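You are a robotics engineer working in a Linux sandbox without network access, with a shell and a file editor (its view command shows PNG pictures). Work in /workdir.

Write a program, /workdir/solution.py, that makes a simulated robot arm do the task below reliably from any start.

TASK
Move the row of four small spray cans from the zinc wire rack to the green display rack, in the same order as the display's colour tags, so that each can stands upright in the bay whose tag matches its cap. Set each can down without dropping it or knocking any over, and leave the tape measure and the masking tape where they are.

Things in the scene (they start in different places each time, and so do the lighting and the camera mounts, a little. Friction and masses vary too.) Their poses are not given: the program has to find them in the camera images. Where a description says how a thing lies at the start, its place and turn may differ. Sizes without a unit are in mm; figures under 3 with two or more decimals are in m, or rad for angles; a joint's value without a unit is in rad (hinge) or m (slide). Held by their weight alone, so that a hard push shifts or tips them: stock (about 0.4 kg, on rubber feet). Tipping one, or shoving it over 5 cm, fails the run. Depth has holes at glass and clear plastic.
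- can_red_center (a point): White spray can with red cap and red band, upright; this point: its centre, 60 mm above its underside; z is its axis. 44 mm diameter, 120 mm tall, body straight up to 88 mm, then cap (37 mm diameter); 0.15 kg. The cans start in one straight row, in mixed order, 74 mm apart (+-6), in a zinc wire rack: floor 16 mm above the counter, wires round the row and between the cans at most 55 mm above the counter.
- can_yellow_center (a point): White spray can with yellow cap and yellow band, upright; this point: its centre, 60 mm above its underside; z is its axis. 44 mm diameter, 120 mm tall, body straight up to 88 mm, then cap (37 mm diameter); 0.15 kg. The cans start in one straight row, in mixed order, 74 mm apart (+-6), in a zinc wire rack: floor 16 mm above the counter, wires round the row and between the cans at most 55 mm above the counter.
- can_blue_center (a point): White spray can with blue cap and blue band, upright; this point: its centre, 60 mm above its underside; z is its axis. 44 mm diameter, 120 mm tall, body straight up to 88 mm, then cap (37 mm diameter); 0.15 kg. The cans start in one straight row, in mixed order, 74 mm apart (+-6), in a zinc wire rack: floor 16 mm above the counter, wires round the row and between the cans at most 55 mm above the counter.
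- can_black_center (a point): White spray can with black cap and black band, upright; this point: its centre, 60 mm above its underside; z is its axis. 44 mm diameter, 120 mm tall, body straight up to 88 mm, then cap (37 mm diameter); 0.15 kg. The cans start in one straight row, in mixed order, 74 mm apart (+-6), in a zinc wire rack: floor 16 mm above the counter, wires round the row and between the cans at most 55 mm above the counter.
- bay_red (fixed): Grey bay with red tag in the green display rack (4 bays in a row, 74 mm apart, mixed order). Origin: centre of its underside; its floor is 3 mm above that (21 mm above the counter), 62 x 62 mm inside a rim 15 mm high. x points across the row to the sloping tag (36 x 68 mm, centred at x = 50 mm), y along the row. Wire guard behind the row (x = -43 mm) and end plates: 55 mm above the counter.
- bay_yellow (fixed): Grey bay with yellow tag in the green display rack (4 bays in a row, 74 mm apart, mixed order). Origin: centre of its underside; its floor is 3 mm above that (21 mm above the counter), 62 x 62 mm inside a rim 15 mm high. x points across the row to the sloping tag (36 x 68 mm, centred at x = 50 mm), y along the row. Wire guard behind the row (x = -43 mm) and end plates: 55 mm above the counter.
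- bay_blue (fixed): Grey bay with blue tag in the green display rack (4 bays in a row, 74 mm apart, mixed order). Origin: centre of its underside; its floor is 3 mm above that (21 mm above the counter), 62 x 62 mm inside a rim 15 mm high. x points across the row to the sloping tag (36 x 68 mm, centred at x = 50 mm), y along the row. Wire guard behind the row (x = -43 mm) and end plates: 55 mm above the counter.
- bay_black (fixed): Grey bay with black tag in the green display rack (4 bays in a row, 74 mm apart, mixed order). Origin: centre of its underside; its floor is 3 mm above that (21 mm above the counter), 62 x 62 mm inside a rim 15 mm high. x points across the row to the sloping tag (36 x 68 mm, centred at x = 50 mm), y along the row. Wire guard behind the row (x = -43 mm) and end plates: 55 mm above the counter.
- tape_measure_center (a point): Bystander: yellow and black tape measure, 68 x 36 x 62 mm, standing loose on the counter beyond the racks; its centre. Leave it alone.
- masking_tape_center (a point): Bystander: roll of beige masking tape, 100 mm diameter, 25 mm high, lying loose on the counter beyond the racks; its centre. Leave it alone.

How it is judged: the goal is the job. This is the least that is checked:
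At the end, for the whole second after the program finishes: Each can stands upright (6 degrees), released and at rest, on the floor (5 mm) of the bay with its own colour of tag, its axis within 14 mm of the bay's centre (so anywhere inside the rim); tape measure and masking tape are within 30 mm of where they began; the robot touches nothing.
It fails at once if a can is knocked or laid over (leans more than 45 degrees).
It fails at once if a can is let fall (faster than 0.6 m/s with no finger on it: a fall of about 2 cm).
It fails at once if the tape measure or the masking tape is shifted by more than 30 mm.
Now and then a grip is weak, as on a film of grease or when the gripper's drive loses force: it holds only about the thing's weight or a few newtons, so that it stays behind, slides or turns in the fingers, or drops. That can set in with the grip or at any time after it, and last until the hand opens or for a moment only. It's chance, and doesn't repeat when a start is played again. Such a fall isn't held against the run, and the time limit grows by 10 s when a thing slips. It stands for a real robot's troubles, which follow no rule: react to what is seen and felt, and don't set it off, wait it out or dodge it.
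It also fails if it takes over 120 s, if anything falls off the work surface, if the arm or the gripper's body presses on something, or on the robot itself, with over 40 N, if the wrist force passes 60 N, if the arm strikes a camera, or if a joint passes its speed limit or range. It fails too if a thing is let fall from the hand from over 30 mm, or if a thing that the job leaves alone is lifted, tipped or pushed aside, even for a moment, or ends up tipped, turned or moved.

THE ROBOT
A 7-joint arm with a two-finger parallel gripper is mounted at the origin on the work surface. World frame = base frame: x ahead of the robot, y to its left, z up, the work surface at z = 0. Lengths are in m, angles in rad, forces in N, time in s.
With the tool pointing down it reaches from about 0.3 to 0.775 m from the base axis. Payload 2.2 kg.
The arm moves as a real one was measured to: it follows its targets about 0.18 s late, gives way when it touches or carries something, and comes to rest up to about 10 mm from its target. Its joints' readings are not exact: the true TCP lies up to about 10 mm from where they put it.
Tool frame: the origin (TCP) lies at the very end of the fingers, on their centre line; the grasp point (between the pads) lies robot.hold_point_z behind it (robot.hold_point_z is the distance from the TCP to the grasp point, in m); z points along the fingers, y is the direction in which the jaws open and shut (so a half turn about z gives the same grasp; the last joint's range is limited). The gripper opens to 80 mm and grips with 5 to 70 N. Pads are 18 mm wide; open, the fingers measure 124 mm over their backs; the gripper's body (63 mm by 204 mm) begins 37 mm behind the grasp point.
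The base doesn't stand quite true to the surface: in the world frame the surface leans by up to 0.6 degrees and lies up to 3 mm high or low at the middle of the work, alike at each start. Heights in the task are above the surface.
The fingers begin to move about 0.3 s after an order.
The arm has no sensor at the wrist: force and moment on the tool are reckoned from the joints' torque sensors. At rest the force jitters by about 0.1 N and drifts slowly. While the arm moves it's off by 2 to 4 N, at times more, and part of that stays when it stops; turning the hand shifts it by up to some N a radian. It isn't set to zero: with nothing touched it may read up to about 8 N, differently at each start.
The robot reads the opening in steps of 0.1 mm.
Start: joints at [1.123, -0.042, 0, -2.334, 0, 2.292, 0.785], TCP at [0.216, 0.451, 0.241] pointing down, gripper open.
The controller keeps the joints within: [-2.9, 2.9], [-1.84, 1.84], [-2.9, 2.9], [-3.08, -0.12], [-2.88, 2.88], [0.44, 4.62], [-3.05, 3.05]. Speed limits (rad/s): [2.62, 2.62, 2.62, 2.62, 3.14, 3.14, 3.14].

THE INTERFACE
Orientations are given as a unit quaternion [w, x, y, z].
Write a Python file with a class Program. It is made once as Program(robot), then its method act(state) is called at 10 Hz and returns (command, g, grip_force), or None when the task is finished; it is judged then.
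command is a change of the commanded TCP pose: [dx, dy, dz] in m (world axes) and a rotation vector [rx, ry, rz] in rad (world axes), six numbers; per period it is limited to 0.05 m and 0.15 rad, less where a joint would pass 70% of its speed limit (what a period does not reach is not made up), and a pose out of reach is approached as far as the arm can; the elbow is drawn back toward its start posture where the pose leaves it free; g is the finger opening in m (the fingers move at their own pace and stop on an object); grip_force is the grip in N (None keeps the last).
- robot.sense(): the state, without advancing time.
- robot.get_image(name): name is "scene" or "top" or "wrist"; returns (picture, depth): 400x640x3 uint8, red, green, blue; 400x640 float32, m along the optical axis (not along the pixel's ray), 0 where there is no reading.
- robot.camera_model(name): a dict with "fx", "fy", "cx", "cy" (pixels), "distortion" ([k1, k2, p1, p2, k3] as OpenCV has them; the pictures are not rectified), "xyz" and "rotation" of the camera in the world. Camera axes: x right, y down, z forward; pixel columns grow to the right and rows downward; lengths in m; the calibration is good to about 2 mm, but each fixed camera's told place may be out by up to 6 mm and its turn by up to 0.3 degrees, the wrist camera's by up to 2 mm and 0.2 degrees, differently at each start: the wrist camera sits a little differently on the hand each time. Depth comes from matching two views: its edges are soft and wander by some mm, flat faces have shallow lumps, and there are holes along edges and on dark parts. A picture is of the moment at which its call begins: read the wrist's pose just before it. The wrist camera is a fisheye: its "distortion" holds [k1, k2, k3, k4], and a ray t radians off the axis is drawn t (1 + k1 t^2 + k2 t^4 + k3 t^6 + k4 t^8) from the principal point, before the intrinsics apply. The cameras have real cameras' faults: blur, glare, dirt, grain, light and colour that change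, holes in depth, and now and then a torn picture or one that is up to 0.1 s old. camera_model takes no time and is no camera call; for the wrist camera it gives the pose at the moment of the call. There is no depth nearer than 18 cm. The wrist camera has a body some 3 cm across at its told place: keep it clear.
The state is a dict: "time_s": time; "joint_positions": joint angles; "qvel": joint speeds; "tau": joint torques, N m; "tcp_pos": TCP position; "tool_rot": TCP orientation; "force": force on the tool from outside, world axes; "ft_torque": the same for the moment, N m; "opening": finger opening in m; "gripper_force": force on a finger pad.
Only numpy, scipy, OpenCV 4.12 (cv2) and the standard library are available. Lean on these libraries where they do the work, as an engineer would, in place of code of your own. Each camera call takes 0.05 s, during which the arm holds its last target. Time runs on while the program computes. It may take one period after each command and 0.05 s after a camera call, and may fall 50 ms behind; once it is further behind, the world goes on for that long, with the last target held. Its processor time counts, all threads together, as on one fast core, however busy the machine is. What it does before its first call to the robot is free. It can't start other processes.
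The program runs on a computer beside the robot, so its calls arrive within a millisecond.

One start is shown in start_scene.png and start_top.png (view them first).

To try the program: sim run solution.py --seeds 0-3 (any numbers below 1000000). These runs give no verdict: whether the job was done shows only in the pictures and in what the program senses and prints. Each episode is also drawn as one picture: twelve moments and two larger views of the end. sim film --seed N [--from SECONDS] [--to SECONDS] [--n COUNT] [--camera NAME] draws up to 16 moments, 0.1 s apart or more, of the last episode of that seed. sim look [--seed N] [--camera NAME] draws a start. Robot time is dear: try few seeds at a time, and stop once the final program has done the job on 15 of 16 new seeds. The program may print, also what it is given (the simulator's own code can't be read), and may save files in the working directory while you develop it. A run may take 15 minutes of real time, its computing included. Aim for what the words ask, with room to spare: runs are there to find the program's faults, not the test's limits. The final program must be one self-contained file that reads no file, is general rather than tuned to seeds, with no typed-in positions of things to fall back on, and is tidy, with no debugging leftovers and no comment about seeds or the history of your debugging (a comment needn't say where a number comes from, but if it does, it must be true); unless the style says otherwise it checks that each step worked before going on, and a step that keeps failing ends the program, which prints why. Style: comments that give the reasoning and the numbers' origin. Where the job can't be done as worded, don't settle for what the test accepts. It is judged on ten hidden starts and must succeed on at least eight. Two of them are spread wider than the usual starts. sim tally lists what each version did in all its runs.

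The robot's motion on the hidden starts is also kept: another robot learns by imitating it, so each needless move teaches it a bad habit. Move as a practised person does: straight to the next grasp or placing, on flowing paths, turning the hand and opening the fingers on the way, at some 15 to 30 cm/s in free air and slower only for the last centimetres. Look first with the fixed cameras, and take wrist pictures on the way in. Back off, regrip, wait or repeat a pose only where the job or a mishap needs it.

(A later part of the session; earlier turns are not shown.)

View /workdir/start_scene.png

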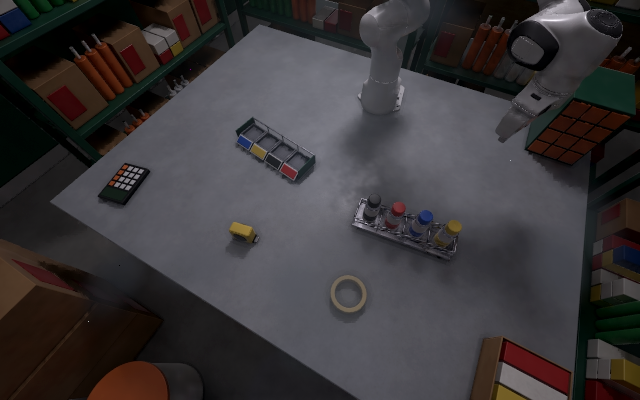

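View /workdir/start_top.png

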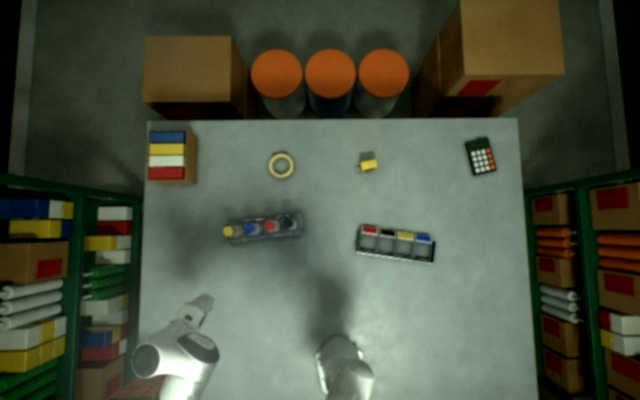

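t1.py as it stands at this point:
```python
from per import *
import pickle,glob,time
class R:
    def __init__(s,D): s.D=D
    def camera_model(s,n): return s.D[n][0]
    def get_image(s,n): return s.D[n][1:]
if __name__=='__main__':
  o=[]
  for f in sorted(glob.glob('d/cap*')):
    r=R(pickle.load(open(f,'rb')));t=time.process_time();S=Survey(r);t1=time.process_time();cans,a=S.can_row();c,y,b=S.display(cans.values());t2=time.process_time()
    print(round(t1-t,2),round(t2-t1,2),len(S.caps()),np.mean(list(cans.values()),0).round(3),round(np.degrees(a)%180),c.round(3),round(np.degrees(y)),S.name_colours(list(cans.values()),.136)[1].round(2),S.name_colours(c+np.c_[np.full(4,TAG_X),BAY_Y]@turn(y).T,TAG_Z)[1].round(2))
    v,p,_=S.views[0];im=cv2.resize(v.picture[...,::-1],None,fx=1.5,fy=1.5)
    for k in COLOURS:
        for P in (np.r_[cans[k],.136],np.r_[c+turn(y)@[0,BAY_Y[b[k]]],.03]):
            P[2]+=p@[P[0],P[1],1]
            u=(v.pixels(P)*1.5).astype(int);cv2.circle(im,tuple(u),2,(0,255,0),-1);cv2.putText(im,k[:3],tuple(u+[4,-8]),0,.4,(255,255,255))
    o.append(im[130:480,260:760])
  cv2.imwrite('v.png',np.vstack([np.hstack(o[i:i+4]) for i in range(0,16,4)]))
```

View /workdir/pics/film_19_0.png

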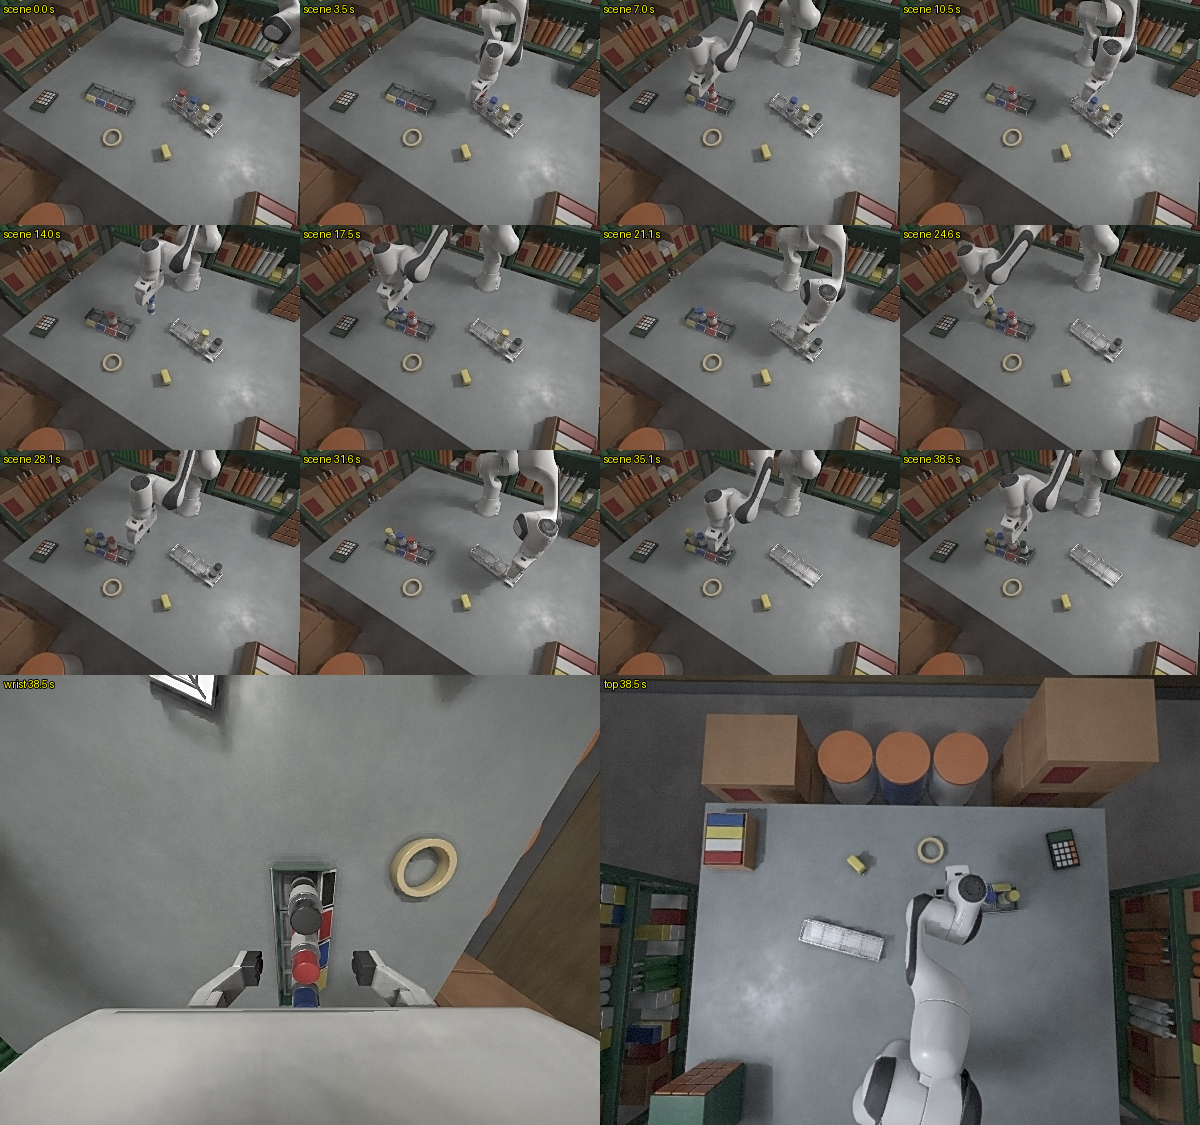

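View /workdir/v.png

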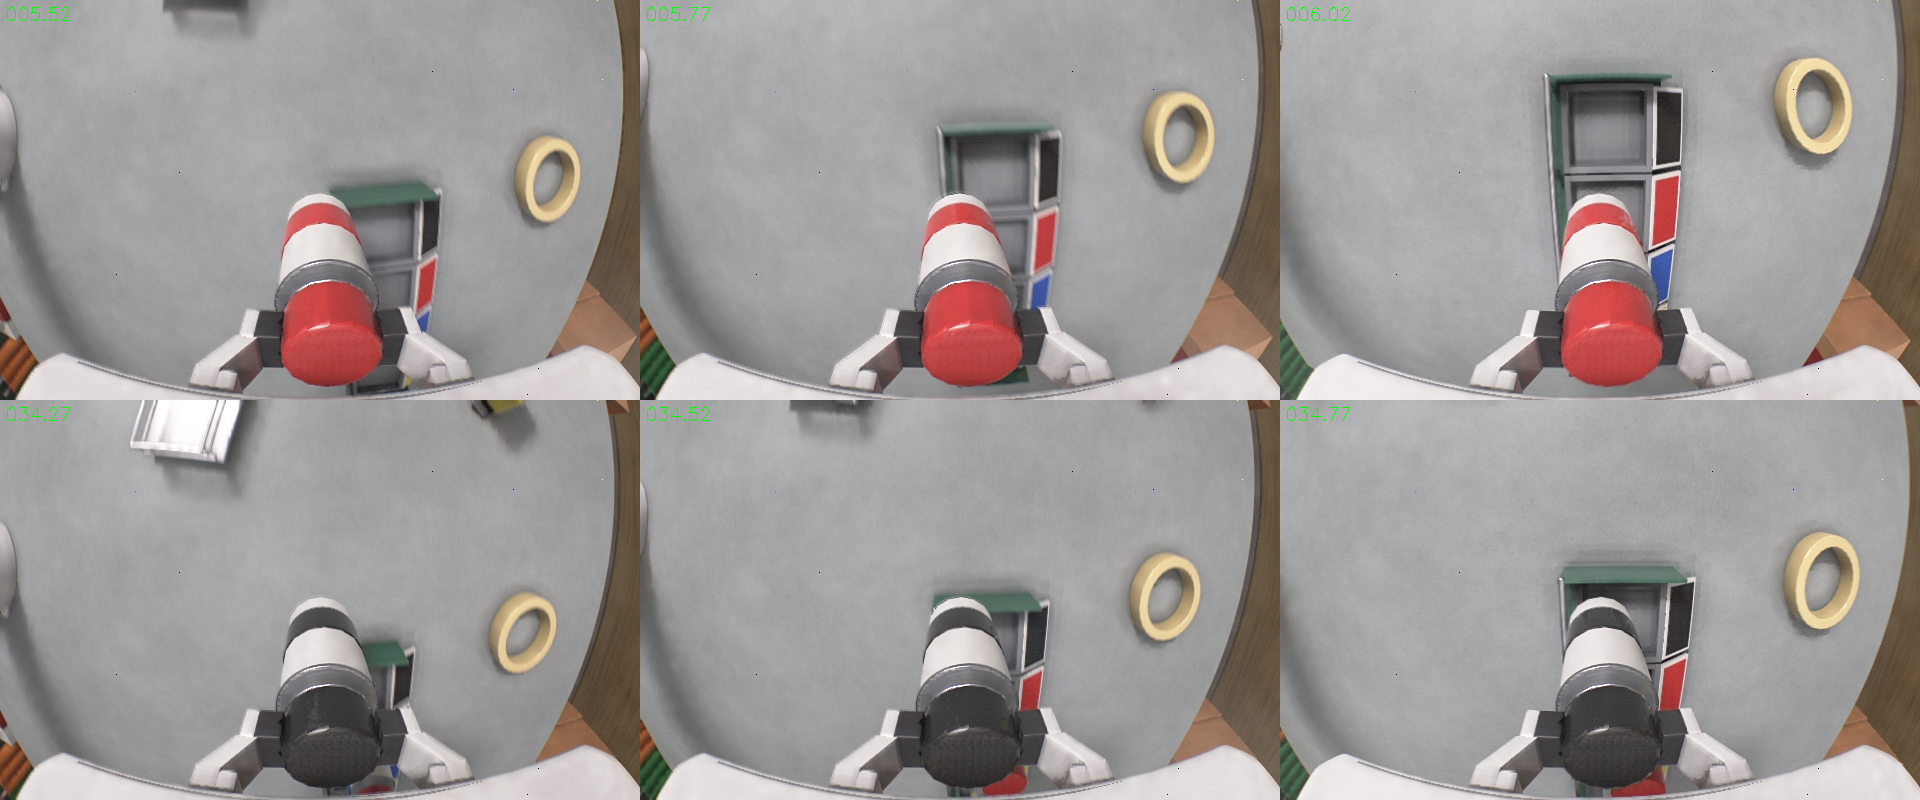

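```bash
cd /workdir; cat p1.py p2.py > per.py; cat > kin.py <<'E'
import numpy as np
from scipy.spatial.transform import Rotation
DH=[(0,.333,0),(0,0,-1),(0,.316,1),(.0825,0,1),(-.0825,.384,-1),(0,0,1),(.088,0,1)]
def fk(q):
    R=np.eye(3);p=np.zeros(3);Z=[];O=[]
    for (a,d,al),t in zip(DH,q):
        p=p+a*R[:,0];R=R@Rotation.from_euler('XZ',[al*np.pi/2,t]).as_matrix();p=p+d*R[:,2];Z.append(R[:,2]);O.append(p)
    p=p+.2192*R[:,2];Z=np.array(Z)
    return p,Rotation.from_matrix(R)*Rotation.from_euler('z',-np.pi/4),np.vstack([np.cross(Z,p-np.array(O)).T,Z.T])
E
cat > t5.py <<'E'
from t1 import *
from kin import *
np.set_printoptions(suppress=True,linewidth=220)
D=pickle.load(open('d/r4760091/006.02_wrist.pkl','rb'));v=View(R(D),'wrist');st=D['st'];tool=rotation(st['tool_rot']);ax=tool.as_matrix()*[1,-1,-1]
for y in (-.003,-.002,-.001,0,.001,.002,.003):
    f,s=match_can(v,st['tcp_pos']+tool.apply([0,y,.097]),ax,ax.T[::2],.006);print(tool.inv().apply(f-st['tcp_pos']).round(4),s)
log=pickle.load(open('d/h1.pkl','rb'))[0]
for i,(st,c,y,t) in enumerate(log[:-1]):
    n=log[i+1][0];q=n['joint_positions'];p,r,J=fk(q)
    if i==0: print(p-n['tcp_pos'],(r*rotation(n['tool_rot']).inv()).as_rotvec())
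    qc=q.copy();qc[2]=0
    for _ in range(5):
        p,r,J=fk(qc);J[:,2]=0;qc+=np.linalg.pinv(J)@np.r_[c-p,(Rotation.from_euler('xz',[np.pi,y])*r.inv()).as_rotvec()]
    if i%3==0:print('%.2f'%t,round(q[2],3),((qc-q)*1e3).round(1),(n['qvel']*1e3).round())
E
python3 t5.py
```

```text
[ 0.0057 -0.003   0.1033] 0.07195708
[-0.0057 -0.002   0.0907] 0.067404546
[-0.0054 -0.001   0.0907] 0.067530565
[0.0042 0.     0.0937] 0.05829899
[0.0021 0.001  0.0895] 0.05941287
[0.0018 0.002  0.094 ] 0.06383093
[-0.0027  0.003   0.0982] 0.06410059
[ 0. -0.  0.] [-0.         -0.          0.00000116]
0.20 0.0 [-3.7  0.9 -0.1  1.  -0.  -1.4 -5.5] [ 0.  0. -0.  1. -1. -1. -1.]
0.50 -0.01 [-50.7   6.5   9.9   1.6  -0.    3.6 -73.3] [ -59.   -0.  -80.   -0.    1.   -0. -136.]
0.80 -0.047 [-108.    24.3   46.9   14.4    0.    10.7 -116.1] [-165.   23. -154.    1.   -1.    1. -431.]
1.10 -0.095 [-161.1   48.7   95.2   45.5    0.     7.3 -129.5] [-212.   98. -161.   72.   -1.   32. -537.]
1.40 -0.138 [-197.5   62.3  138.3   64.5    0.     0.4 -121.1] [-234.  178. -123.  178.   -2.    0. -537.]
1.70 -0.165 [-206.9   60.6  165.    68.9   -0.    -7.4  -93.9] [-223.  198.  -57.  207.    0.   -1. -432.]
2.00 -0.171 [-188.9   41.9  171.1   53.5   -3.7  -14.2  -52.6] [-152.  144.    1.  155.   24.   -0. -253.]
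2.30 -0.171 [-167.1   18.5  170.6   28.9   -6.8  -14.8  -16.8] [-32.  28.  19.  32.  -1.  -0. -33.]
2.60 -0.157 [-155.6   16.8  156.8   26.    -6.8  -14.8  -15.3] [-46.  -0.  53.   3.   1.   1.  -1.]
2.90 -0.142 [-140.9   16.8  142.    25.8   -6.8  -14.8  -15.3] [-48.  -1.  48.   2.   0.  -0.   0.]
3.35 -0.125 [-124.5   58.4  125.4   -0.8   -6.7   62.8  -15.3] [-35. 182.  36.   2.  -0. 147.   0.]
3.65 -0.111 [-111.4   15.7  111.3   -9.4   -7.9   35.3  -15.1] [-43. 246.  46.  -0.   1. 210.  -0.]
3.95 -0.1 [-100.2   -7.7  100.3   -9.5   -7.9   14.4  -15.1] [-35.  -2.  31.   0.   0.   8.  -0.]
4.25 -0.091 [-91.   -7.7  91.1  -9.5  -7.9  13.6 -15.1] [-30.   1.  30.   2.  -1.   1.  -1.]
4.60 -0.082 [-82.1  22.1  82.1 -14.2  -7.9  46.7 -15.1] [-26.  12.  27.   0.  -0.  35.   0.]
4.90 -0.072 [-73.   37.9  72.2  -9.5  -7.9  54.9 -15.1] [-30. 250.  35. -24.  -1. 252.   1.]
5.20 -0.065 [-65.6  -4.5  64.6  -8.7  -7.9  16.3 -15.1] [-21.   2.  18.  -1.  -1.   9.   1.]
5.50 -0.059 [-60.1  -4.5  59.3  -8.7  -7.9  14.8 -15.1] [-17.  -1.  16.   1.  -1.   2.   0.]
5.85 -0.054 [-54.8 -18.5  54.   -8.4  -7.9   0.5 -15.1] [-10.   1.   9.  -1.  -0.  -1.   1.]
6.15 -0.052 [-52.8 -81.5  52.3   4.3  -7.9 -87.  -15.1] [  -5. -312.    3.   23.   -0. -307.    0.]
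6.45 -0.05 [-50.3  -4.8  50.1   2.2  -7.9 -17.5 -15.1] [ -12. -126.   13.    1.    2. -112.    1.]
6.75 -0.046 [-46.6   1.   46.5   2.2  -7.9 -10.2 -15.1] [-12.  -0.  11.  -2.  -1.  -3.   0.]
7.05 -0.043 [-43.4   1.   43.2   2.2  -7.9 -10.1 -15.1] [-11.   0.  11.   1.   0.   1.  -0.]
7.50 -0.041 [-59.  -37.6  41.5 -52.3  -7.9   8.3 -37.4] [-54.   0.   0. -31.   0.   1. -40.]
7.85 -0.043 [ -85.4  -93.4   43.2 -120.6   -7.8   42.5  -63.9] [-132. -211.  -40. -297.   -1.   56. -174.]
8.25 -0.074 [-120.8  -92.4   73.8 -114.7   -7.9   41.7  -71.5] [-147. -265.  -90. -351.    0.   89. -229.]
8.60 -0.11 [-164.   -86.9  109.7 -100.9   -6.2   34.4  -82.6] [-157. -241. -105. -305.  -34.   63. -240.]
9.00 -0.142 [-168.1  -54.2  142.2  -59.1   10.6   24.2  -67.3] [-113. -134.  -44. -153.  -27.   26. -134.]
9.30 -0.145 [-150.   -32.6  145.2  -34.8   14.4   19.4  -47.6] [-26. -32.  -0. -34.  -0.   9. -32.]
9.60 -0.142 [-144.4  -30.3  142.5  -31.9   14.4   18.1  -43.6] [-33.   0.  32.  -1.  -1.   0.  -5.]
9.90 -0.13 [-132.7  -30.3  130.5  -31.8   14.4   18.   -42.8] [-41.  -0.  41.  -0.  -1.   1.  -3.]
10.35 -0.122 [-145.6  -28.1  122.   -18.5   14.4    6.3  -72.3] [ -72.  -10.    0.   -0.   -1.   -2. -101.]
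10.70 -0.127 [-181.5  -10.3  126.9   22.2   14.4  -25.1 -116.1] [-136.  -18.  -70.   32.   -1.   -2. -302.]
11.10 -0.169 [-224.8   19.3  169.1   54.8   14.3  -46.8 -124.6] [-155.   -0. -112.  148.   -1. -123. -375.]
11.45 -0.209 [-272.3   59.7  209.1   92.4   14.4  -52.5 -137.2] [-181.  102. -105.  257.   -0. -145. -467.]
11.85 -0.245 [-291.3   65.4  244.6   98.9   14.4  -53.  -110.9] [-177.  177.  -63.  312.   -0. -147. -388.]
12.20 -0.257 [-297.5   70.2  257.5  110.7    7.   -56.8  -94.2] [-190.  200.   -9.  347.   58. -159. -386.]
12.60 -0.258 [-275.1   52.1  258.2   84.8  -15.3  -44.5  -47.7] [-133.  160.    1.  264.   42. -115. -232.]
12.95 -0.253 [-251.9   30.   252.7   51.7  -24.7  -29.6  -15.6] [-105.   87.   56.  138.    7.  -61.  -94.]
13.25 -0.23 [-224.9   16.7  229.6   30.8  -24.9  -20.7   -5.3] [-76.  10.  84.  17.   1.  -6.   2.]
13.55 -0.206 [-202.9   16.1  206.    29.1  -24.9  -20.    -5.3] [-72.   1.  72.   3.   0.   0.   1.]
13.90 -0.183 [-180.2   22.6  183.    22.3  -24.9   -7.3   -5.2] [-49.   2.  48.   0.   1.   2.   1.]
14.20 -0.164 [-162.2   65.7  164.5  -24.8  -24.9   95.    -5.3] [-69. 268.  73. -44.   0. 294.  -0.]
14.50 -0.142 [-141.8   27.3  141.7  -18.   -27.8   58.7   -4. ] [-64. 324.  70. -63.  16. 350.  -5.]
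14.80 -0.125 [-125.8  -13.3  125.3  -14.3  -28.4   16.8   -3.8] [-43.  -1.  40.   2.   2.  20.  -0.]
15.10 -0.113 [-113.6  -13.3  113.3  -14.3  -28.4   14.9   -3.8] [-38.  -0.  39.   1.   0.   2.   0.]
15.50 -0.1 [-104.8  -11.9  100.3  -10.7  -28.4   12.2   -7.8] [-20.   0.  17.   0.   0.   0.  -0.]
15.85 -0.098 [-131.7    8.8   97.7   37.1  -28.4  -17.4  -40.9] [-133.   -0.    1.   48.    1.   -1. -131.]
16.25 -0.098 [-136.    50.3   97.7   90.8  -28.4  -49.9  -48.1] [-214.   61.   -0.  208.   -1. -136. -208.]
16.60 -0.1 [-139.8   73.8  100.4  129.8  -28.4  -65.6  -51.2] [-219.  182.  -11.  368.   -2. -193. -231.]
17.00 -0.103 [-118.6   68.4  102.7  118.3  -33.   -57.5  -30.5] [-167.  184.    2.  351.   17. -172. -161.]
17.35 -0.103 [-97.7  45.2 102.7  76.9 -35.3 -37.  -12.1] [ -74.  124.   -0.  222.   -0. -103.  -68.]
17.65 -0.099 [-86.1  24.3  98.9  41.5 -35.3 -21.5  -4.6] [-20.  26.  33.  36.  -0. -15.  -0.]
17.95 -0.089 [-79.4  22.3  89.   37.6 -35.3 -19.8  -4.6] [-26.   1.  31.   4.  -1.  -3.  -1.]
18.30 -0.079 [-70.2  22.7  78.9  36.7 -35.3 -18.9  -4.6] [-20.   0.  21.   0.   0.  -1.  -1.]
18.60 -0.072 [-64.1  27.4  71.7  32.6 -35.3  -8.3  -4.6] [-22.  20.  25.   1.  -0.  -0.  -1.]
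18.90 -0.065 [-57.9  30.1  64.6  25.7 -35.3  11.7  -4.6] [-20.  47.  23.   0.   2.   0.  -1.]
19.20 -0.058 [-52.4  29.9  58.1  18.1 -35.3  23.6  -4.6] [-17.  73.  21.   0.  -1.  71.   1.]
19.50 -0.053 [-47.6  27.1  52.5  11.8 -35.3  27.1  -4.6] [-15.  80.  17.  -1.   1.  82.   1.]
19.80 -0.048 [-43.5  23.9  47.6   7.6 -35.3  28.   -4.6] [-14.  78.  13.   1.   1.  78.   0.]
20.10 -0.044 [-40.1  20.1  43.5   5.4 -35.3  26.3  -4.6] [-9. 65. 13. -0. -2. 65. -0.]
20.40 -0.04 [-37.2  15.3  40.1   4.7 -35.3  22.2  -4.6] [-9. 41. 10.  1.  1. 43.  1.]
20.70 -0.037 [-34.9   9.8  37.3   4.6 -35.2  16.7  -4.6] [-8. 10.  8. -0. -2. 10. -1.]
21.00 -0.035 [-32.8   9.4  34.9   4.6 -33.9  15.9  -4.6] [-7. -0.  8.  1. -5. -0. -1.]
21.30 -0.033 [-31.    9.3  32.8   4.6 -32.3  15.8  -4.6] [-4.  0.  6. -0. -4. -1. -0.]
```

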